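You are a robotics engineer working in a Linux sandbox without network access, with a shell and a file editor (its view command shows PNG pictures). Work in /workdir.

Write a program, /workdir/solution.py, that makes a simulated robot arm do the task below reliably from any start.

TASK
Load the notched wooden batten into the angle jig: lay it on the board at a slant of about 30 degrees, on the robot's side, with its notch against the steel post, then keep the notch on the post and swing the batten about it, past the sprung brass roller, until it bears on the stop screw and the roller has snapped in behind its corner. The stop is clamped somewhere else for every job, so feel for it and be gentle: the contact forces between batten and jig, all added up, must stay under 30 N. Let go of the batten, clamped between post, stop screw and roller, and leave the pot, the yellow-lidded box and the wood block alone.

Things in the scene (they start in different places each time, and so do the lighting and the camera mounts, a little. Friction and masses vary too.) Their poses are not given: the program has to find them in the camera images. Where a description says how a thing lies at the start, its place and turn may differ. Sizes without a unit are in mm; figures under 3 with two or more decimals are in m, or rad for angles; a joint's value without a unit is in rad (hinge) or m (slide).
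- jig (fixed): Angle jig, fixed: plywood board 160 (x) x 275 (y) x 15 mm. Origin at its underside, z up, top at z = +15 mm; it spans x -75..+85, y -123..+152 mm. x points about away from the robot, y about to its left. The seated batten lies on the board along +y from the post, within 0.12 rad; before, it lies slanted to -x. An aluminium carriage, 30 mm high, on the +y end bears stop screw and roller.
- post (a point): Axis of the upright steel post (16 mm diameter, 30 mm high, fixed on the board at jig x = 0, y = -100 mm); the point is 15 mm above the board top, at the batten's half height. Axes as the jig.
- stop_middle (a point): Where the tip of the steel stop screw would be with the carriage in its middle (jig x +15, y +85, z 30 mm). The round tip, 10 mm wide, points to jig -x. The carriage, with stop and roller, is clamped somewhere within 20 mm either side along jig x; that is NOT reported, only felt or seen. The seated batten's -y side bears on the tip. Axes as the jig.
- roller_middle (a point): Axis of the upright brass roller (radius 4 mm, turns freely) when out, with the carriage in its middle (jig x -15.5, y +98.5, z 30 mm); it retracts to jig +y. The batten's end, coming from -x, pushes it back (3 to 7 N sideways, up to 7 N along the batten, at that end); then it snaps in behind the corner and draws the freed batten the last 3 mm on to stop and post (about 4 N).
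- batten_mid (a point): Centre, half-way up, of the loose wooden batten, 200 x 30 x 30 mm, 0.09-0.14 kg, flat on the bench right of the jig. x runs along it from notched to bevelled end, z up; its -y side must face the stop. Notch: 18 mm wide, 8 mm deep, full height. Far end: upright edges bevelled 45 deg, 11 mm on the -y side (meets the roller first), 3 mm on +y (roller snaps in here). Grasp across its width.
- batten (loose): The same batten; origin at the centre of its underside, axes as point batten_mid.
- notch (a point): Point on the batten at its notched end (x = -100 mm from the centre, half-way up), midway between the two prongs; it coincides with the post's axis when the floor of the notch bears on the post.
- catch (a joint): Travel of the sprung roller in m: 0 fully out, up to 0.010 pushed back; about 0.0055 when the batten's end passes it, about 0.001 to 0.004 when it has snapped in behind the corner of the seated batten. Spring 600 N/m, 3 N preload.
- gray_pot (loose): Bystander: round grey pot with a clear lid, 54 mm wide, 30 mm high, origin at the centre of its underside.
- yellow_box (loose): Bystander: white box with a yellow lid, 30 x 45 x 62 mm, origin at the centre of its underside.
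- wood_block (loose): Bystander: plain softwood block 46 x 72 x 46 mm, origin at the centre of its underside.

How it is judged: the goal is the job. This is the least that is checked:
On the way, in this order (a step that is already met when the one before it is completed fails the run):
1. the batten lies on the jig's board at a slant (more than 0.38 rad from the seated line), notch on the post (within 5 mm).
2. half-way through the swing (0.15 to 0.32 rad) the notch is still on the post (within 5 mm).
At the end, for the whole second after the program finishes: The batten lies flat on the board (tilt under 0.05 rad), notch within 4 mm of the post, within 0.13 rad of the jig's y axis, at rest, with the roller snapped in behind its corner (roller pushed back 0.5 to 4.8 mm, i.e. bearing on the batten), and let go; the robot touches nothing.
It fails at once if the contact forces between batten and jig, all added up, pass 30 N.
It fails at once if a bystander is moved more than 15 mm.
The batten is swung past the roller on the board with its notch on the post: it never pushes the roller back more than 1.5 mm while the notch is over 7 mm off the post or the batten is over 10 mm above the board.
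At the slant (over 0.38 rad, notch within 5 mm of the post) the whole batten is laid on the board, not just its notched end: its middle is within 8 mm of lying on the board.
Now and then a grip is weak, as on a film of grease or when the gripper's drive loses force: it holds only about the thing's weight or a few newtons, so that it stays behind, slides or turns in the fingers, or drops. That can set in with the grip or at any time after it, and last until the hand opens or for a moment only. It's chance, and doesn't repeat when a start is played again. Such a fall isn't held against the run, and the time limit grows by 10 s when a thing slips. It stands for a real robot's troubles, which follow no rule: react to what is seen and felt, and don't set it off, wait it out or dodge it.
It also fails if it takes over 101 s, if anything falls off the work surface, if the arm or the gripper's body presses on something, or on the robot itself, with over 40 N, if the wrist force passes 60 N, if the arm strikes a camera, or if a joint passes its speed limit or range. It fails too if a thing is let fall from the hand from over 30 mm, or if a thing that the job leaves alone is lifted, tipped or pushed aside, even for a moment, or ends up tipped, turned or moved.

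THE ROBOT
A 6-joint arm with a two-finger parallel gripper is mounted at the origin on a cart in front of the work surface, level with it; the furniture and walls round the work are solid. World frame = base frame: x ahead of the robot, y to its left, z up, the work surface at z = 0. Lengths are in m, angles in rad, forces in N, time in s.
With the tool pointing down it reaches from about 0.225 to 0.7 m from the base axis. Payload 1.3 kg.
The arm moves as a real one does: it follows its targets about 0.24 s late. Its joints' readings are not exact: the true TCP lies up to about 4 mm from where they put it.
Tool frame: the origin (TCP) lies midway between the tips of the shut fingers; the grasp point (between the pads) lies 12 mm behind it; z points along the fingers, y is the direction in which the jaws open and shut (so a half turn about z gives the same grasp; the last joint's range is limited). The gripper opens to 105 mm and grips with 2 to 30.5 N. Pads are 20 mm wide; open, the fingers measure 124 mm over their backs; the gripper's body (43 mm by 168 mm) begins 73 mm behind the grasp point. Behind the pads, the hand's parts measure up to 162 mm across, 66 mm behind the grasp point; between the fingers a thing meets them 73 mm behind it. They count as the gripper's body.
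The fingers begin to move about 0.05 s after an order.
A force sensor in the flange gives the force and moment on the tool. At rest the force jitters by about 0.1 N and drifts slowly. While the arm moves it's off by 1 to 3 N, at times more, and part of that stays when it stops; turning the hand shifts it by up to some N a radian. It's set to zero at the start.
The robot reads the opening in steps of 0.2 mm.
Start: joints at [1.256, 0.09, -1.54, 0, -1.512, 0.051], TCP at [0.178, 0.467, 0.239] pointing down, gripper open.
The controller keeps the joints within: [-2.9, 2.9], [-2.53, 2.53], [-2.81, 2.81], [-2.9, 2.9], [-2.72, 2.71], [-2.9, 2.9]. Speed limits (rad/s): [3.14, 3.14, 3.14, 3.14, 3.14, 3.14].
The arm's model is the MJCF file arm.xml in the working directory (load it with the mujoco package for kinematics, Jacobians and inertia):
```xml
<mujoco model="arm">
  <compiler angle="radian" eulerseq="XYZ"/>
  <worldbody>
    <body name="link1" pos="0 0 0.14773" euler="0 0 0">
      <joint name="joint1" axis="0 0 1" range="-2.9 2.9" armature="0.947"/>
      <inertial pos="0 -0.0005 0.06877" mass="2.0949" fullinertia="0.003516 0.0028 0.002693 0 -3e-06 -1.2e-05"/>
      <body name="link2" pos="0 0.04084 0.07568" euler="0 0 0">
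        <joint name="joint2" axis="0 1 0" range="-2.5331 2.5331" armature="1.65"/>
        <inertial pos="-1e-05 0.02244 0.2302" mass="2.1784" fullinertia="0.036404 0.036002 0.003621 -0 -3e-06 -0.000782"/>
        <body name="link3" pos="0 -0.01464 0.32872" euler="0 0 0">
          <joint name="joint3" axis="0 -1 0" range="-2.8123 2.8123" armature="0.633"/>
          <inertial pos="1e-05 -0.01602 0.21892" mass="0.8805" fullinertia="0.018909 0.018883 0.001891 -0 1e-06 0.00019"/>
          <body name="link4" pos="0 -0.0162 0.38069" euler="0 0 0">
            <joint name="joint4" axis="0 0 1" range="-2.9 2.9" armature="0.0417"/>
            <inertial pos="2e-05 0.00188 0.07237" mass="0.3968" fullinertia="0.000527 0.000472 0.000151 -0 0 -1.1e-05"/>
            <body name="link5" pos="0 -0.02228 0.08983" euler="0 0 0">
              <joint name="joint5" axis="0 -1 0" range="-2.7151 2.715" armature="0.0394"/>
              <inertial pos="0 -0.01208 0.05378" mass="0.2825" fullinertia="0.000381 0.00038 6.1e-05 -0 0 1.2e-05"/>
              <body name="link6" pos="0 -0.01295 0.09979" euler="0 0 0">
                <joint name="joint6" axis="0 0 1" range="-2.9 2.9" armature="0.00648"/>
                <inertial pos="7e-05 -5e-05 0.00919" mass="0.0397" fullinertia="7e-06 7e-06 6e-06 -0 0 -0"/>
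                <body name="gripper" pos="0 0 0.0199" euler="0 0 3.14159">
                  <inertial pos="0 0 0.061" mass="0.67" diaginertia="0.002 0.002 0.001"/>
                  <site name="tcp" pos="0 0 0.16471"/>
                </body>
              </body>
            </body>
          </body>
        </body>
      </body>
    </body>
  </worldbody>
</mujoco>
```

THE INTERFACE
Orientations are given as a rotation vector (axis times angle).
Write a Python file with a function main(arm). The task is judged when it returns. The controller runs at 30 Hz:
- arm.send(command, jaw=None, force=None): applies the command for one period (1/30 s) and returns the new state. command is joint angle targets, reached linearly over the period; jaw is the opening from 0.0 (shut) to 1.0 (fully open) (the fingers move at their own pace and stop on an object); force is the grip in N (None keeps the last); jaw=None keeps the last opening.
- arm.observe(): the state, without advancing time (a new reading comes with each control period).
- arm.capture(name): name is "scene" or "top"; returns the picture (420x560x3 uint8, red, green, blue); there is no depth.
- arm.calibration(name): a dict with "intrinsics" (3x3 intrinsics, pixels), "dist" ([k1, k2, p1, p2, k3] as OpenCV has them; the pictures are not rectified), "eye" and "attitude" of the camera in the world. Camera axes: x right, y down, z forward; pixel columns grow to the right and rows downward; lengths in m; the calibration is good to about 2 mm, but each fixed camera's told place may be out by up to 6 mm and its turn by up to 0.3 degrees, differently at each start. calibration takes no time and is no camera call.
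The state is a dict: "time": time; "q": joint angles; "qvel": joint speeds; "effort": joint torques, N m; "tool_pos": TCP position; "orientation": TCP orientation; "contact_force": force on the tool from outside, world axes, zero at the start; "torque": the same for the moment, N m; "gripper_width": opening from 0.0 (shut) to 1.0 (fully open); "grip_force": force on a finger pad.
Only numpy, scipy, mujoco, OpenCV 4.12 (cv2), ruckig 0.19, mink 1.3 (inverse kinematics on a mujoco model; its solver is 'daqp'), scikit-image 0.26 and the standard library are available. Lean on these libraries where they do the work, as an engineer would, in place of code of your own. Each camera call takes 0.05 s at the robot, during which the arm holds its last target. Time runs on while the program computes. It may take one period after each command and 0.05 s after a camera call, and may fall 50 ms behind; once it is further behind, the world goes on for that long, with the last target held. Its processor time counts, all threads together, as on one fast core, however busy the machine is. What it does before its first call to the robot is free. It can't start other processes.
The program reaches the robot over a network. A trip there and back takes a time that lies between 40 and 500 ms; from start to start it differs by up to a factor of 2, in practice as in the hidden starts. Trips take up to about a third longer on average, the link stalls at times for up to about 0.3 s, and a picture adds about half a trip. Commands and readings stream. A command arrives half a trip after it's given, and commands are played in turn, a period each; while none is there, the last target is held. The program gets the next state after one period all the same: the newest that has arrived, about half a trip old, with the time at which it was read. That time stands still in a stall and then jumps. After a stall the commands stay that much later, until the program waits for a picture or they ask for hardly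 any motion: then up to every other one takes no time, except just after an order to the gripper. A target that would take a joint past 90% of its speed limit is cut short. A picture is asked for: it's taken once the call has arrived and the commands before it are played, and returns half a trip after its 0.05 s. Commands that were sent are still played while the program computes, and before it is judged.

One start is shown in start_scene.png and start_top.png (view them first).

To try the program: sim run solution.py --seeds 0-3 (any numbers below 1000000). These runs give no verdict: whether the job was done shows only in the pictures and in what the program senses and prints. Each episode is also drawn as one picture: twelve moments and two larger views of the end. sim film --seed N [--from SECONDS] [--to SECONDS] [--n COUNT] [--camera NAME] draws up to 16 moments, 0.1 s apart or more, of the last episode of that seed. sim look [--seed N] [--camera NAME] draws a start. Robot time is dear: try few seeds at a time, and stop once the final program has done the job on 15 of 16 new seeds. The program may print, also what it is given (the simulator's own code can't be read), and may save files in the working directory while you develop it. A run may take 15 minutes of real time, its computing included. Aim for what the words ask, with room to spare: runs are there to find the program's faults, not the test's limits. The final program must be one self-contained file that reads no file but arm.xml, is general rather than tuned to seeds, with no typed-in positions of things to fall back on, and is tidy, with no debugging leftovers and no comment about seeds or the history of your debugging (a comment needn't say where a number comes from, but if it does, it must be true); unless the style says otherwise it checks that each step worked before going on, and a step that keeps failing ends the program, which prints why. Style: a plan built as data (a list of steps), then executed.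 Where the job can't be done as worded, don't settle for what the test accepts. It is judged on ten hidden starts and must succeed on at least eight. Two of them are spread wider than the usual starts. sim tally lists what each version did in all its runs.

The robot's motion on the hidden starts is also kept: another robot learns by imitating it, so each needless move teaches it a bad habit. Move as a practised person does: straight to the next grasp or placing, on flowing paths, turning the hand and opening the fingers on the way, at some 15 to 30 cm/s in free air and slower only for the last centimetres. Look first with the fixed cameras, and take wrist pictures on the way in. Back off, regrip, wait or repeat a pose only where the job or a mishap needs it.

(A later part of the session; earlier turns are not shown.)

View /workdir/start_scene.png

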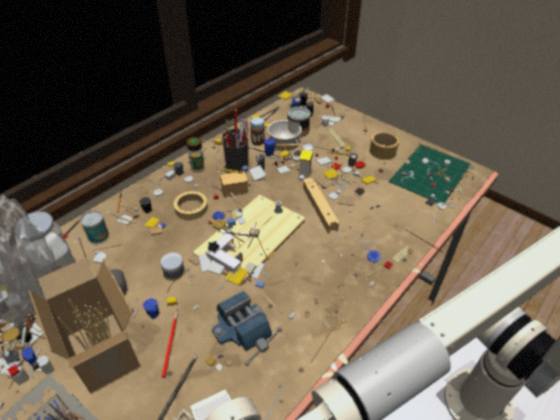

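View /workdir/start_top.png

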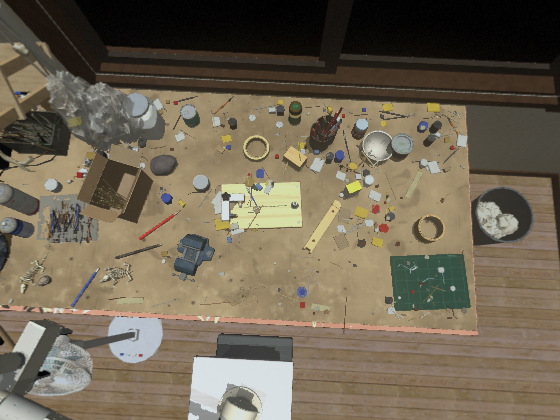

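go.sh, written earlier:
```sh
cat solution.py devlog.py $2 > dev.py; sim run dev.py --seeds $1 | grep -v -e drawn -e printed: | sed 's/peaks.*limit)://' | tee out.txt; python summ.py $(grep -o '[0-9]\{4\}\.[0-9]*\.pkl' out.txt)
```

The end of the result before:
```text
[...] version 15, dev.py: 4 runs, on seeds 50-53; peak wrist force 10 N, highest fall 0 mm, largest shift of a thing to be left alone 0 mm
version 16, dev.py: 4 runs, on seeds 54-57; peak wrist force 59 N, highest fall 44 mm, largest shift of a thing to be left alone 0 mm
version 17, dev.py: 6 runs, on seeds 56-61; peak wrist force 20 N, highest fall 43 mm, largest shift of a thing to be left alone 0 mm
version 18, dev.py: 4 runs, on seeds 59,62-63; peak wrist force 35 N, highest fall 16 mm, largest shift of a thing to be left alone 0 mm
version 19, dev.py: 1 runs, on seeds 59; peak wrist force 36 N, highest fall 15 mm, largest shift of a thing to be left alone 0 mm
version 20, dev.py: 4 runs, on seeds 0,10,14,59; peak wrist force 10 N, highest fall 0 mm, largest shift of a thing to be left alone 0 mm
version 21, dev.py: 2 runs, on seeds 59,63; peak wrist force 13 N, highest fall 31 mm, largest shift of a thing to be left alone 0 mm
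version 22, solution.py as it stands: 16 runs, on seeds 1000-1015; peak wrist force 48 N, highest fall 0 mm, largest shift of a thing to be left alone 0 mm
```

```bash
cd /workdir && sed -n 325,580p solution.py
```

```bash
cd /workdir && sim film --seed 1004 --from 16 --to 31 --n 16 --camera top; ls -t pics | head -3; cat go.sh inj_drop.py inj_weak.py; ls; ls -t data | head -3; sim --help | head -40
```

```text
def find_batten(cameras, centre, heights, likely_heading=None):
    """The batten's two knots, the notched end's first, each at one of the given heights."""
    top, scene = cameras
    z = min(heights[-1], 0.04)
    candidates = []
    for frame in search(top, centre, 0.32, z, np.arange(0, np.pi, 0.04), 0.003, rate_batten):
        if len(candidates) < 6 and all(np.linalg.norm((frame - other) * [1, 1, 0.1]) > 0.03
                                       for other in candidates):
            candidates.append(frame)
    found = []
    for frame in candidates:
        score, knots = fit_batten(top, place(frame, [[-KNOT_X, 0], [KNOT_X, 0]], z), 0.009, 0.004)
        trials = top.along_ray(knots, grid(heights, heights).reshape(-1, 2))
        knots = trials[batten_likeness(scene, trials).argmax()]
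        scene_score, scene_knots = fit_batten(scene, knots, 0.004, 0.003)
        spots = [find_knot(top, np.r_[knot[:2], frame[2]], knot[2], (0.004, 0.003))[0] for knot in knots]
        if score + scene_score > 1.0 and max(spots) > KNOT_STRENGTH:
            found.append((score + scene_score, knots, scene_knots))
    check(found, "the batten is not to be seen lying top side up")
    _, knots, scene_knots = max(found, key=lambda entry: entry[0])
    evidence = sum(bevel_evidence(camera, pair) - bevel_evidence(camera, pair[::-1])
                   for camera, pair in ((top, knots), (scene, scene_knots)))
    if likely_heading is not None:
        evidence += 1.5 * np.cos(bearing(knots[1] - knots[0]) - likely_heading)
    knots = (2 * knots + scene_knots) / 3
    return knots if evidence > 0 else knots[::-1]


def find_hand(camera, frame, tcp_z):
    """How far along the hand's frame the camera sees the gripper's grey body from where it is told."""
    top_edge_shows = local(frame, camera.eye)[0] > -HAND_HALF
    xs = np.arange(-0.016, 0.016, 0.0005)
    points = grid(xs - HAND_HALF, np.linspace(-0.075, 0.075, 31))
    colours = camera.colours(place(frame, points, tcp_z + (HAND_TOP if top_edge_shows else HAND_BOTTOM)))
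    warmth = (colours[..., 0] - colours[..., 2]) / (colours[..., 0] + colours[..., 2] + 10)
    fall = (warmth[:-8] - warmth[8:]).clip(0).mean(1)
    weight = (fall - 0.7 * fall.max()).clip(0)
    return weight @ xs[4:-4] / weight.sum() if fall.max() > 0.04 else 0.0


# ------------------------------------------------------------------- robot

def profile(length, speed):
    """Duration, and progress from 0 to 1 against time, of a jerk-limited move from rest to rest."""
    length = max(length, 1e-6)
    move, trajectory = InputParameter(1), Trajectory(1)
    move.target_position = [length]
    move.max_velocity, move.max_acceleration, move.max_jerk = [speed], [0.7], [4.0]
    Ruckig(1).calculate(move, trajectory)
    return trajectory.duration, lambda t: trajectory.at_time(np.clip(t, 0, trajectory.duration))[0][0] / length


class Robot:
    """The arm with its hand pointing down, commanded in hand poses."""

    def __init__(self, arm):
        self.configuration = mink.Configuration(mujoco.MjModel.from_xml_path("arm.xml"))
        self.task = mink.FrameTask("tcp", "site", position_cost=1.0, orientation_cost=1.0)
        self.arm = arm
        self.state = arm.observe()
        self.configuration.update(self.state["q"])
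        self.target = np.r_[self.state["tool_pos"], self.yaw()]
        self.velocity = np.zeros(4)
        self.jaws, self.grip = self.opening(), CARRY_GRIP
        self.last_order = None
        self.wrenches = deque(maxlen=4)
        self.lags = deque([0.6], maxlen=60)

    def yaw(self):
        return bearing(Rotation.from_rotvec(self.state["orientation"]).apply([1, 0, 0]))

    def pose(self):
        return np.r_[self.state["tool_pos"], self.target[3] + wrap(self.yaw() - self.target[3])]

    def opening(self):
        return self.state["gripper_width"] * JAW_SPAN

    def wrench(self):
        """Force and moment at the flange, lightly smoothed."""
        return np.mean(self.wrenches, 0)

    def lag(self):
        """Time from giving a target to reading that the arm is there."""
        return np.median(self.lags)

    def wrist_angle(self, xy, yaw):
        """The last joint's angle, near enough, with the hand at xy."""
        return self.configuration.q[5] + bearing(xy) - bearing(self.target) - (yaw - self.target[3])

    def send(self, pose):
        """Command a pose for one period, and the jaws' opening and force if either has changed."""
        rotation = mink.SO3.from_z_radians(pose[3]) @ mink.SO3.from_x_radians(np.pi)
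        self.task.set_target(mink.SE3.from_rotation_and_translation(rotation, pose[:3]))
        for _ in range(2):
            step = mink.solve_ik(self.configuration, [self.task], 1.0, "daqp", damping=1e-6)
            self.configuration.integrate_inplace(step, 1.0)
        order = (self.jaws / JAW_SPAN, self.grip)
        self.state = self.arm.send(self.configuration.q, *(() if order == self.last_order else order))
        self.last_order = order
        self.wrenches.append(np.r_[self.state["contact_force"], self.state["torque"]])
        self.velocity, self.target = (pose - self.target) / PERIOD, np.array(pose)
        speed = np.linalg.norm(self.velocity[:3])
        if speed > 0.97 * FAST:
            self.lags.append(np.linalg.norm(pose[:3] - self.state["tool_pos"]) / speed)

    def hold(self, seconds, until=lambda: False):
        """Stay put for a time, or until a condition holds; returns whether it did."""
        for _ in range(round(seconds / PERIOD)):
            if until():
                return True
            self.send(self.target)
        return until()

    def brake(self):
        """Come to a stop, at once taking back any descent that has not been read as done."""
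        velocity = self.velocity * [1, 1, self.velocity[2] > 0, 1]
        height = self.pose()[2]
        for share in np.linspace(1, 0, 10)[1:]:
            rise = np.clip(height - self.target[2], 0, FAST * PERIOD)
            self.send(self.target + share * velocity * PERIOD + [0, 0, rise, 0])

    def move(self, *legs, watch=lambda: None):
        """Flow along legs (goal, speed, overlap); each sets off `overlap` s before the last has ended."""
        start, previous, end, moves = self.target, self.target, 0.0, []
        for goal, speed, overlap in legs:
            change = np.asarray(goal) - previous
            duration, progress = profile(max(np.linalg.norm(change[:3]), 0.2 * abs(change[3])), speed)
            begin = max(end - overlap, end - duration, 0.0)
            moves.append((begin, progress, change))
            previous, end = np.asarray(goal), begin + duration
        for t in np.arange(PERIOD, end + PERIOD, PERIOD):
            self.send(start + sum(progress(t - begin) * change for begin, progress, change in moves))
            watch()

    def close(self, grip):
        """Shut the fingers gently; returns whether they hold the batten, squarely or canted."""
        self.grip = grip
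        while self.jaws > 0:
            self.jaws = self.jaws - 0.003 if self.jaws > WIDTH else 0.0
            self.send(self.target)
        self.hold(1.2, lambda: self.state["grip_force"] > 0.8 * grip and self.opening() < WIDTH + 0.0015)
        return WIDTH - 0.003 < self.opening() < np.hypot(WIDTH, HEIGHT)

    def open(self, jaws):
        """Open the fingers; returns whether they did."""
        self.jaws = jaws
        self.send(self.target)
        return self.hold(2.0, lambda: self.opening() > jaws - 0.006)


# --------------------------------------------------------------------- job

class Job:
    """What is known about the scene and the grasp, and the steps that act on it.

    On the board the batten is steered in post coordinates (slant, gap, side, z): its angle from the
    seated line, the notch's distance from the post along and across the batten, and the TCP's height.
    """

    def __init__(self, arm):
        self.robot = Robot(arm)
        self.cameras = [Camera(arm, "top"), Camera(arm, "scene")]
        self.jig = None             # plane frame
        self.stop_slant = None      # as seen
        self.knots = None           # of the batten where it was last seen lying
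        self.lever = None           # from the notch to the TCP
        self.hand_turn = None       # hand yaw less the batten's heading
        self.board_z = None         # TCP height at which the held batten rests on the board
        self.pivot = None           # the post's axis
        self.unloaded = None        # wrench with the batten in the air
        self.last_known = None      # plane frame of the batten when the hand last had it
        self.relief = 0.0           # extra lift, built up while the board keeps pushing
        self.missed_sightings = 0

    # Post coordinates and contact forces.

    def heading(self, slant):
        return self.jig[2] + np.pi / 2 + slant

    def hand_pose(self, slant, gap, side, z):
        heading = self.heading(slant)
        return np.r_[self.pivot + rot2(heading) @ [self.lever + gap, side], z, heading + self.hand_turn]

    def coordinates(self, pose):
        heading = pose[3] - self.hand_turn
        along, side = local(np.r_[self.pivot, heading], pose)
        return np.array([heading - self.heading(0), along - self.lever, side, pose[2]])

    def feel(self):
        """Loads on the held batten: thrust from the post, side force at the post, moment against the swing.

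        Level forces are taken from the flange's moment, which drifts far less than its force reading.
        """
        moment = (self.robot.wrench() - self.unloaded)[3:]
        force = np.array([-moment[1], moment[0]]) / SENSOR_HEIGHT
        thrust, side_force = force @ rot2(self.robot.pose()[3] - self.hand_turn)
        resistance = moment[2] + self.lever * side_force
        return thrust, side_force - resistance / LENGTH, resistance

    def yielded(self, force):
        """How far to give way to a force in one period; slow enough for the lag."""
        return force / STIFFNESS * PERIOD / (1.5 * self.robot.lag())

    def check_held(self):
        if self.robot.opening() < WIDTH - 0.006:
            raise BattenLost("the batten slipped out of the fingers")
        pose = self.robot.pose()
        self.last_known = np.r_[pose[:2], pose[3] - self.hand_turn]

    def board_push(self):
        """The upward force on the held batten."""
        return (self.robot.wrench() - self.unloaded)[2]

    def skimming(self, ease):
        """The TCP height for the next period of a move over the board; it yields to the board's push."""
        robot = self.robot
        push = self.board_push() if robot.pose()[2] < self.board_z + 0.0003 else 0.0
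        self.relief = np.clip(self.relief + 0.0006 * (push - 3.5) * PERIOD, 0, 0.003)
        wanted = self.board_z + ease + self.relief + np.clip(0.0006 * (push - 1.0), 0, 0.002)
        return robot.target[2] + (wanted - robot.target[2]) * PERIOD / 0.3

    def picture_in_hand(self):
        self.cameras[0].capture()
        self.robot.hold(PERIOD)
        self.check_held()

    def on_post(self, knots, tolerance):
        """The slant of a seen batten if it lies on the board with its notch at the post, else None."""
        notch = local(self.jig, on_batten(knots, [-LENGTH / 2, 0])[0])
        slant = wrap(bearing(knots[1] - knots[0]) - self.heading(0))
        flat = np.all(abs(knots[:, 2] - LAID_TOP) < 0.006)
        return slant if flat and np.linalg.norm(notch - POST) < tolerance and abs(slant) < 0.7 else None

    def seated(self, knots):
        slant = self.on_post(knots, 0.006)
        return slant is not None and abs(slant - self.stop_slant) < 0.035

    # Choosing the grasp.

    def choose_grasp(self):
        """How far from the batten's middle to grasp, and the height of the fingertips.

        The grasp moves towards the bevel where the wrist would hide the notched end from the top
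        camera, and along the batten or upwards where a finger would land on the jig.
        """
        laid = shifted(np.r_[place(self.jig, POST, 0)[:2], self.heading(SLANT)], [LENGTH / 2 + STANDOFF, 0])
        wanted = 0.33 * local(laid, self.cameras[0].eye)[0] - 0.028
        wanted = min(max(wanted, 0) + 0.012 * self.missed_sightings, 0.038)
        for offset in sorted(np.r_[wanted, np.arange(-0.03, 0.041, 0.005)], key=lambda x: abs(x - wanted)):
            middle, *fingers = on_batten(self.knots, grid([offset], [0, -OPEN / 2 - 0.005, OPEN / 2 + 0.005]))
            fingers = local(self.jig, np.array(fingers))
            over_board = np.all(abs(fingers - BOARD_CENTRE) < BOARD_SIZE / 2 + 0.014, 1)
            at_post = np.linalg.norm(fingers - POST, axis=1) < 0.026
            at_carriage = over_board & (fingers[:, 1] > 0.056) & (fingers[:, 0] > -0.07)
            if not np.any(at_post | at_carriage):
                return offset, max(middle[2] - GRASP_DEPTH, BOARD_TOP * over_board.any() + 0.004)
```

```text
picture: /workdir/pics/part_3_1004.png
part_3_1004.png
part_2_1004.png
film_129_1015.png
cat solution.py devlog.py $2 > dev.py; sim run dev.py --seeds $1 | grep -v -e drawn -e printed: | sed 's/peaks.*limit)://' | tee out.txt; python summ.py $(grep -o '[0-9]\{4\}\.[0-9]*\.pkl' out.txt)
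import random as _r
_rnd=_r.Random(_os.urandom(8)); _when=_rnd.randint(14,62); _st={'n':None}
_osend=_Spy.send
def _isend(s,q,jaw=None,force=None):
    lays=[i for t,i,k in s.notes if t=='lay']
    if lays:
        n=len(s.log)-lays[0]
        if n==_when: print('INJECT drop at',n,s.log[-1][3]['tool_pos']); jaw=.33
        if n==_when+7: jaw=0.
    return _osend(s,q,jaw,force)
_Spy.send=_isend
import random as _r
_rnd=_r.Random(_os.urandom(8)); _ph,_when=_rnd.choice([('seat notch',_rnd.randint(0,30)),('swing',_rnd.randint(0,50))]); _kind=_rnd.choice(['drive','loose']); _st={'on':False}
_osend=_Spy.send
def _isend(s,q,jaw=None,force=None):
    lays=[i for t,i,k in s.notes if t==_ph]
    if lays and len(s.log)-lays[0]==_when: print('INJECT',_kind,_ph,_when); _st['on']=True
    if jaw is not None and jaw>.35: _st['on']=False
    if _st['on']:
        if _kind=='drive': force=2.
        else: jaw=.0305/.105
    return _osend(s,q,jaw,force)
_Spy.send=_isend
a1.py
a2.py
a3.py
a4.py
arm.xml
data
dev.py
devlog.py
ed.py
exp1.py
exp1_tail.py
exp2.py
exp2_tail.py
exp3.py
exp3_tail.py
go.sh
grab.py
inj_drop.py
inj_l2.py
inj_late.py
inj_stay.py
inj_weak.py
m0.png
m1.png
out.txt
per.py
pics
pv.py
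r1.pkl
rob.py
show.py
sight.py
solution.py
start_scene.png
start_top.png
summ.py
t1.py
t2.py
t3.py
t5.py
t6.py
viz.py
z.png
z2.png
r_1799219465.092.pkl
r_1799219464.417.pkl
r_1799219435.037.pkl
usage: sim [-h] {run,look,film,tally} ...

positional arguments:
  {run,look,film,tally}

options:
  -h, --help            show this help message and exit
```

View /workdir/pics/part_3_1004.png

```bash
cd /workdir && cat devlog.py inj_stay.py show.py; ./go.sh 1004 inj_stay.py
```

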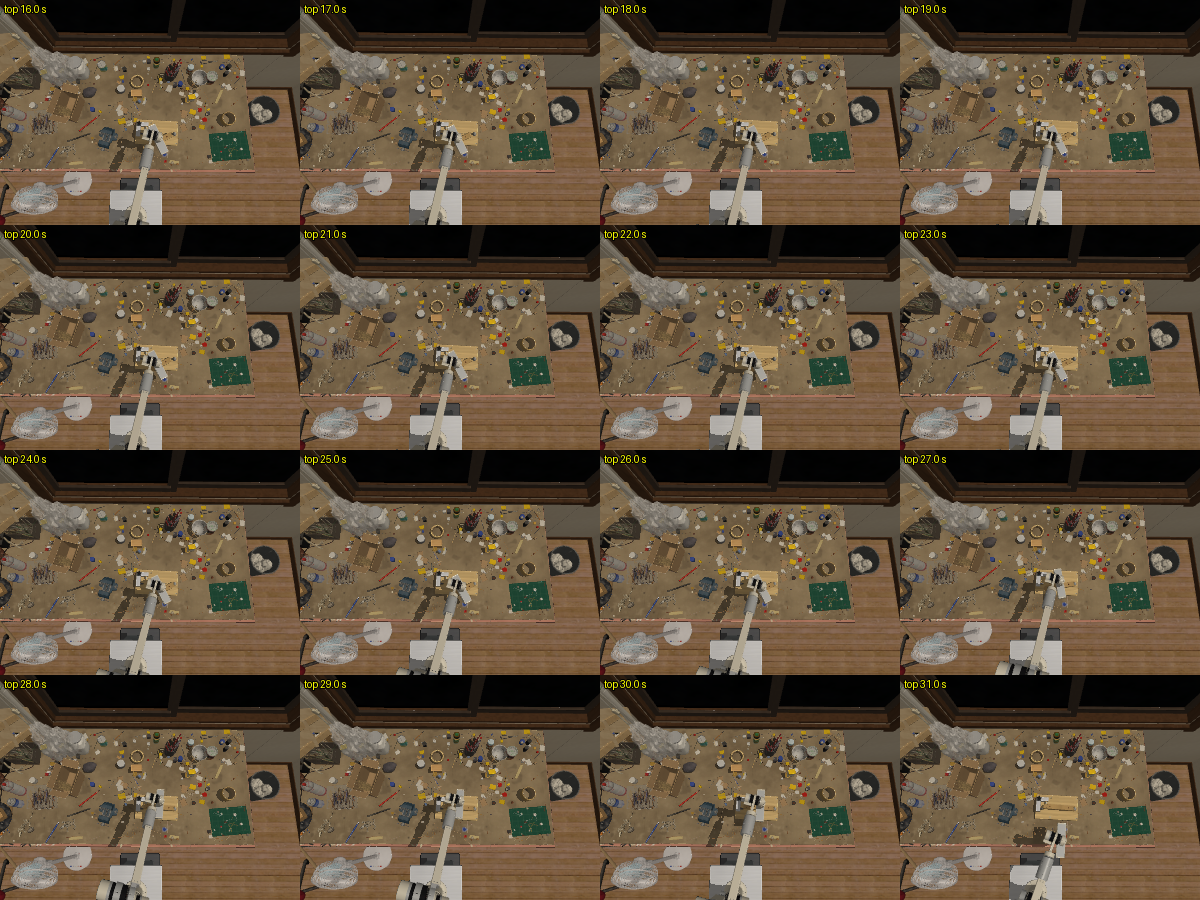

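```text

import pickle as _p, os as _os, time as _t
_main=main
class _Spy:
    def __init__(s,arm): s.a=arm; s.log=[]; s.pics=[]; s.notes=[]
    def send(s,q,jaw=None,force=None):
        st=s.a.send(q,jaw=jaw,force=force); s.log.append((np.array(q),jaw,force,st)); return st
    def observe(s): return s.a.observe()
    def calibration(s,n): return s.a.calibration(n)
    def capture(s,n):
        im=s.a.capture(n); s.pics.append((n,im,len(s.log),s.a.observe())); return im
def note(tag,**k): _spy.notes.append((tag,len(_spy.log),k))
def main(arm):
    global _spy
    np.set_printoptions(precision=4,suppress=True,linewidth=200)
    _spy=_Spy(arm)
    try: _main(_spy)
    finally:
        f=f'data/r_{_t.time():.3f}.pkl'; print('log',f)
        _p.dump(dict(log=_spy.log,pics=_spy.pics,notes=_spy.notes,cal={n:arm.calibration(n) for n in('top','scene')}),open(f,'wb'))
def _wrap(st):
    def f(job):
        note(st.name)
        try: return st.action(job)
        finally: note('end '+st.name,**{k:(v.copy() if hasattr(v,'copy') else v) for k,v in job.__dict__.items() if k not in('robot','cameras')},lag=job.robot.lag())
    return st._replace(action=f)
PLAN=[_wrap(s) for s in PLAN]
_feel=Job.feel
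def _f(self):
    r=_feel(self); note('feel',f=r,t=self.coordinates(self.robot.target),m=self.coordinates(self.robot.pose()),w=self.robot.wrench()-self.unloaded,stop=self.stop_slant,o=self.robot.opening(),g=self.robot.state['grip_force']); return r
Job.feel=_f
_send=Robot.send; _job=[]
_init=Job.__init__
def _i(self,arm): _init(self,arm); _job.append(self)
Job.__init__=_i
Job.feel=_feel
def _s(self,*a,**k):
    _send(self,*a,**k); j=_job[0]
    if j.board_z is not None and self.target[2]<j.board_z+.003 and abs(j.coordinates(self.target)[1])<.05: _f(j)
Robot.send=_s
import random as _r
_rnd=_r.Random(_os.urandom(8)); _when=10; _st={'n':None}
_osend=_Spy.send
def _isend(s,q,jaw=None,force=None):
    lays=[i for t,i,k in s.notes if t=='lay']
    if lays:
        n=len(s.log)-lays[0]
        if n==_when: print('INJECT drop at',n,s.log[-1][3]['tool_pos']); jaw=.33
        if n==_when+18: jaw=0.
    return _osend(s,q,jaw,force)
_Spy.send=_isend
import pickle,sys,glob,numpy as np
np.set_printoptions(precision=1,suppress=True,linewidth=200,floatmode='fixed',sign=' ')
for a in sys.argv[2:]:
    d=pickle.load(open(glob.glob(f'data/r_*{a}*')[0],'rb')); n=int(sys.argv[1]); print('=====',a)
    for t,i,k in d['notes']:
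        T=d['log'][min(i,len(d['log'])-1)][3]['time']
        if t=='feel':
            if i%n==0: print(f"{T:5.2f} cmd",(k['t']-[k['stop'],0,0,.025])*1e3,'meas',(k['m']-[k['stop'],0,0,.025])*1e3,'thr %.1f side %.1f res %.2f fz %.1f o %.1f g %.0f'%(*k['f'],k['w'][2],k['o']*1e3,k['g']))
        elif t.startswith('end'): print(f"{T:5.2f}",t,'lever',k['lever'],'bz',k['board_z'],'lag %.2f'%k['lag'])
bash: ./go.sh: Permission denied
```

```bash
cd /workdir && cp solution.py sol_v22.py; bash go.sh 1004 inj_stay.py; L=$(grep -o '[0-9]\{4\}\.[0-9]*\.pkl' out.txt); python show.py 6 $L; python - <<E
import pickle,glob
d=pickle.load(open(glob.glob('data/r_*$L')[0],'rb'))
for t,i,k in d['notes']:
    if t.startswith('end'): print(t,k['knots'].round(4).tolist(),k['unloaded'])
E
```

```text
seed 1004: ran (27.88 s, 0.61 s of it while the program computed)
   {'wrist_N': 12.9, 'joint_speed': 0.42}
    INJECT drop at 10 [ 0.6204 -0.3231  0.0104]
    lay: the batten slipped out of the fingers
    roller resisted with 4.7 N and pulled with 2.6 N; stop felt at -0.028 rad, seen at -0.030
    the batten is seated
    log data/r_1799219658.037.pkl
1 run
9658.037.pkl lag 0.40 {'post': 20, 'roller': 18, 'stop': 19, 'rest': 19} {'dz': -0.6, 'gap': -0.0, 'side': 0.0, 'hmax': 2.4, 'gmax': 0.1, 'minh': 0.0, 'endh': 0.6}
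===== 9658.037.pkl
 0.78 end survey lever None bz None lag 0.60
 5.66 end grasp lever 0.1039439717719105 bz 0.025366634628850755 lag 0.41
 5.79 cmd [-1164.5   -15.7  -114.8   -13.4] meas [-1164.6   -15.5  -115.0   -14.6] thr -0.0 side -0.0 res 0.03 fz 0.7 o 29.9 g 10
 6.88 end lay lever 0.1039439717719105 bz 0.025366634628850755 lag 0.41
10.62 end look again lever 0.1039439717719105 bz 0.025366634628850755 lag 0.41
12.93 cmd [-1155.6   -18.3  -112.4   -13.8] meas [-1149.5   -24.7  -110.5    37.8] thr 0.1 side -0.1 res 0.01 fz 0.1 o 57.9 g 0
13.13 cmd [-1155.6   -18.3  -112.4   -15.0] meas [-1154.8   -19.0  -113.0     9.2] thr -0.0 side -0.0 res 0.01 fz 0.1 o 57.9 g 0
13.31 cmd [-1155.6   -18.3  -112.4   -15.0] meas [-1155.6   -18.1  -113.0    -9.3] thr -0.0 side 0.0 res -0.00 fz -0.3 o 57.9 g 0
13.53 cmd [-1155.6   -18.3  -112.4   -15.0] meas [-1155.5   -18.0  -112.8   -13.4] thr -0.0 side 0.0 res 0.01 fz 0.5 o 54.9 g 0
13.73 cmd [-1155.6   -18.3  -112.4   -15.0] meas [-1155.5   -18.1  -112.6   -14.3] thr -0.0 side 0.0 res 0.00 fz 0.5 o 39.3 g 0
13.83 end grasp lever 0.1039439717719105 bz 0.025433187894238728 lag 0.40
13.93 cmd [-1155.6   -18.3  -112.4   -14.3] meas [-1155.7   -18.1  -112.5   -14.6] thr -0.2 side -0.0 res -0.01 fz 0.9 o 29.9 g 10
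14.13 cmd [-1155.6   -18.3  -112.4     1.6] meas [-1155.7   -18.1  -112.5   -14.6] thr -0.1 side 0.0 res 0.00 fz 0.8 o 29.9 g 10
17.13 cmd [ 553.3   27.0    0.0    1.3] meas [553.3  26.8  -0.2  13.0] thr -0.0 side 0.0 res 0.02 fz -0.4 o 30.1 g 6
17.33 cmd [553.3  27.0   0.0  -0.4] meas [ 553.3   27.0    0.0    7.0] thr -0.0 side 0.0 res 0.01 fz -0.4 o 30.1 g 6
17.53 cmd [553.3  27.0   0.0  -0.4] meas [ 553.3   27.1    0.1    1.9] thr -0.0 side 0.0 res 0.01 fz -0.5 o 30.1 g 6
18.01 cmd [553.3  27.0   0.0  -0.7] meas [553.3  26.9  -0.1  -0.1] thr 0.0 side 0.0 res 0.01 fz 0.4 o 30.1 g 6
18.20 cmd [553.3  27.0   0.0  -1.3] meas [553.3  26.9  -0.1  -0.1] thr 0.1 side 0.1 res 0.02 fz 0.7 o 30.1 g 6
18.40 cmd [ 553.3   27.0    0.0    0.5] meas [553.3  26.8  -0.3  -0.2] thr 0.5 side 0.3 res 0.05 fz 2.5 o 30.1 g 6
18.40 end lay lever 0.1039439717719105 bz 0.02484935270980096 lag 0.40
18.40 end sight lever 0.10487735146806787 bz 0.02484935270980096 lag 0.40
18.57 cmd [553.3  21.8  -0.1   1.1] meas [553.3  26.1  -1.0  -0.2] thr 1.4 side 0.7 res 0.13 fz 5.8 o 30.1 g 6
18.78 cmd [553.3  10.9  -0.0   1.7] meas [554.0  26.1  -1.1  -0.2] thr 1.3 side 0.8 res 0.10 fz 6.6 o 30.1 g 6
19.01 cmd [553.3   4.6  -0.0   2.2] meas [557.3  25.4  -0.9  -0.2] thr 0.8 side -0.5 res -0.09 fz 4.4 o 30.1 g 6
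19.21 cmd [553.3   2.0  -0.0   2.2] meas [554.7  16.9   0.5  -0.1] thr 0.4 side -0.2 res -0.01 fz 1.4 o 30.1 g 6
19.40 cmd [553.3   0.7  -0.0   1.3] meas [ 552.9    8.3    0.9    0.6] thr -0.1 side -0.0 res 0.01 fz -0.1 o 30.1 g 6
19.60 cmd [553.3  -0.4  -0.0   0.7] meas [ 553.0    3.5    0.3    1.7] thr -0.1 side -0.0 res 0.00 fz 0.2 o 30.1 g 6
19.80 cmd [553.3  -1.4  -0.0   0.4] meas [ 553.3    1.6    0.2    1.5] thr -0.1 side 0.0 res 0.00 fz -0.3 o 30.1 g 6
20.01 cmd [553.3  -2.5   0.0   0.2] meas [ 553.3    0.5    0.3    0.9] thr -0.1 side -0.0 res 0.01 fz -0.4 o 30.1 g 6
20.20 cmd [553.3   0.5   0.0  -0.7] meas [553.7  -0.0   0.0   0.2] thr 2.2 side 0.0 res 0.01 fz 0.1 o 30.1 g 6
20.20 end seat notch lever 0.10487735146806787 bz 0.02484935270980096 lag 0.40
20.38 cmd [ 530.0    1.0    0.1    0.3] meas [553.1  -0.1  -0.0  -0.1] thr 8.1 side 1.4 res 0.13 fz 4.9 o 30.1 g 6
20.59 cmd [ 466.7    1.5    0.4    1.5] meas [553.1  -0.1  -0.1  -0.1] thr 10.5 side 2.0 res 0.13 fz 7.0 o 29.9 g 30
20.80 cmd [ 386.7    1.5    0.6    2.3] meas [537.6  -0.1   0.1  -0.1] thr 6.0 side 0.1 res 0.08 fz 2.6 o 29.9 g 30
21.00 cmd [ 306.7    1.5    0.6    1.7] meas [493.2  -0.1   1.2   0.9] thr 1.0 side 0.0 res 0.02 fz -1.0 o 29.9 g 30
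21.21 cmd [ 226.7    1.4    0.6    1.2] meas [419.4  -0.1   1.1   2.1] thr 0.8 side 0.1 res 0.02 fz -0.9 o 29.9 g 30
21.41 cmd [ 146.7    1.3    0.6    0.8] meas [337.7  -0.1   0.9   2.1] thr 0.8 side 0.2 res 0.02 fz -0.7 o 29.9 g 30
21.60 cmd [ 83.8   1.3   0.6   0.7] meas [258.0  -0.2   0.7   1.6] thr 0.9 side 0.2 res 0.02 fz -0.3 o 29.9 g 30
21.81 cmd [ 46.4   1.3   0.6   0.6] meas [181.7  -0.2   0.6   1.2] thr 1.1 side 0.2 res 0.02 fz -0.3 o 29.9 g 30
22.01 cmd [ 24.3   1.3   0.7   0.6] meas [114.7  -0.3   1.2   0.7] thr 0.9 side -0.2 res 0.61 fz 0.6 o 29.9 g 30
22.20 cmd [ 11.2   1.3   0.6   0.6] meas [62.6 -0.3  1.4  0.4] thr 0.0 side 0.9 res 0.19 fz -0.6 o 29.9 g 30
22.41 cmd [ 3.4  1.3  0.8  0.6] meas [34.4 -0.2  0.7  0.6] thr -2.9 side 0.5 res 0.19 fz -1.3 o 29.9 g 30
22.59 cmd [-2.8  1.3  0.8  0.6] meas [16.3 -0.2  0.2  0.9] thr -5.9 side -0.3 res 0.08 fz -1.8 o 29.9 g 30
22.81 cmd [-8.9  1.3  0.8  0.6] meas [ 4.4 -0.2 -0.7  2.1] thr -5.2 side 1.4 res -0.45 fz -0.9 o 29.9 g 30
23.01 cmd [ 7.8 -0.1 -0.4 -1.0] meas [ 0.3 -0.1 -0.2  1.8] thr -5.5 side 0.1 res 0.06 fz 0.7 o 29.9 g 30
23.21 cmd [ 7.8 -0.1 -0.4 -1.0] meas [-6.1  0.0  0.7  1.5] thr -5.1 side 0.2 res 0.39 fz 1.5 o 29.9 g 6
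23.38 cmd [ 7.8 -0.1 -0.4 -1.0] meas [-3.7  0.0  0.1  1.0] thr -5.4 side 0.1 res 0.09 fz 0.8 o 29.9 g 6
23.61 cmd [ 7.8 -0.1 -0.4 -1.0] meas [ 5.2  0.1 -0.9  0.7] thr -4.2 side 1.6 res 0.03 fz 1.6 o 30.1 g 6
23.70 cmd [ 7.8 -0.1 -0.4 -1.0] meas [ 7.3  0.1 -1.1  0.6] thr -4.1 side 2.6 res 0.24 fz 3.2 o 30.1 g 6
23.93 end swing lever 0.10487735146806787 bz 0.02484935270980096 lag 0.40
23.93 cmd [ 7.8 -0.1 -0.4 -1.0] meas [ 7.9  0.1 -1.2  0.5] thr -4.1 side 2.6 res 0.24 fz 3.5 o 30.1 g 6
24.21 cmd [ 7.8 -0.1 -0.4 -1.0] meas [ 8.0  0.1 -1.2  0.5] thr -4.1 side 2.6 res 0.24 fz 3.3 o 30.1 g 6
24.40 cmd [ 7.8 -0.1 -0.4 -1.0] meas [ 8.5  1.0 -2.0  0.0] thr 0.0 side -0.0 res 0.00 fz 0.7 o 46.8 g 0
26.17 end let go lever 0.10487735146806787 bz 0.02484935270980096 lag 0.40
26.17 end verify lever 0.10487735146806787 bz 0.02484935270980096 lag 0.40
end survey [[0.5596, -0.3436, 0.03], [0.6732, -0.3049, 0.03]] None
end grasp [[0.5596, -0.3436, 0.03], [0.6732, -0.3049, 0.03]] [-1.70793517 -1.49699973 -0.13026136  0.00834556 -0.02073954 -0.03097709]
end lay [[0.5596, -0.3436, 0.03], [0.6732, -0.3049, 0.03]] [-1.70793517 -1.49699973 -0.13026136  0.00834556 -0.02073954 -0.03097709]
end look again [[0.5571, -0.3416, 0.03], [0.6707, -0.3018, 0.03]] [-1.70793517 -1.49699973 -0.13026136  0.00834556 -0.02073954 -0.03097709]
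end grasp [[0.5571, -0.3416, 0.03], [0.6707, -0.3018, 0.03]] [-1.4815684  -1.66998045 -0.30600836  0.00640361 -0.01773234 -0.01811282]
end lay [[0.5571, -0.3416, 0.03], [0.6707, -0.3018, 0.03]] [ 4.30763645e-01  2.19009345e+00 -8.39377375e-01 -1.28440270e-02
 -2.76826853e-05 -4.43031556e-03]
end sight [[0.5571, -0.3416, 0.03], [0.6707, -0.3018, 0.03]] [ 4.30763645e-01  2.19009345e+00 -8.39377375e-01 -1.28440270e-02
 -2.76826853e-05 -4.43031556e-03]
end seat notch [[0.5571, -0.3416, 0.03], [0.6707, -0.3018, 0.03]] [ 4.30763645e-01  2.19009345e+00 -8.39377375e-01 -1.28440270e-02
 -2.76826853e-05 -4.43031556e-03]
end swing [[0.5571, -0.3416, 0.03], [0.6707, -0.3018, 0.03]] [ 4.30763645e-01  2.19009345e+00 -8.39377375e-01 -1.28440270e-02
 -2.76826853e-05 -4.43031556e-03]
end let go [[0.5571, -0.3416, 0.03], [0.6707, -0.3018, 0.03]] [ 4.30763645e-01  2.19009345e+00 -8.39377375e-01 -1.28440270e-02
 -2.76826853e-05 -4.43031556e-03]
end verify [[0.5571, -0.3416, 0.03], [0.6707, -0.3018, 0.03]] [ 4.30763645e-01  2.19009345e+00 -8.39377375e-01 -1.28440270e-02
 -2.76826853e-05 -4.43031556e-03]
```

```bash
cd /workdir && cmp solution.py sol_v22.py && rm sol_v22.py && python -m py_compile solution.py && sim tally | tail -3
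```

```text
version 21, dev.py: 2 runs, on seeds 59,63; peak wrist force 13 N, highest fall 31 mm, largest shift of a thing to be left alone 0 mm
version 22, solution.py as it stands: 16 runs, on seeds 1000-1015; peak wrist force 48 N, highest fall 0 mm, largest shift of a thing to be left alone 0 mm
version 23, dev.py: 1 runs, on seeds 1004; peak wrist force 13 N, highest fall 0 mm, largest shift of a thing to be left alone 0 mm
```

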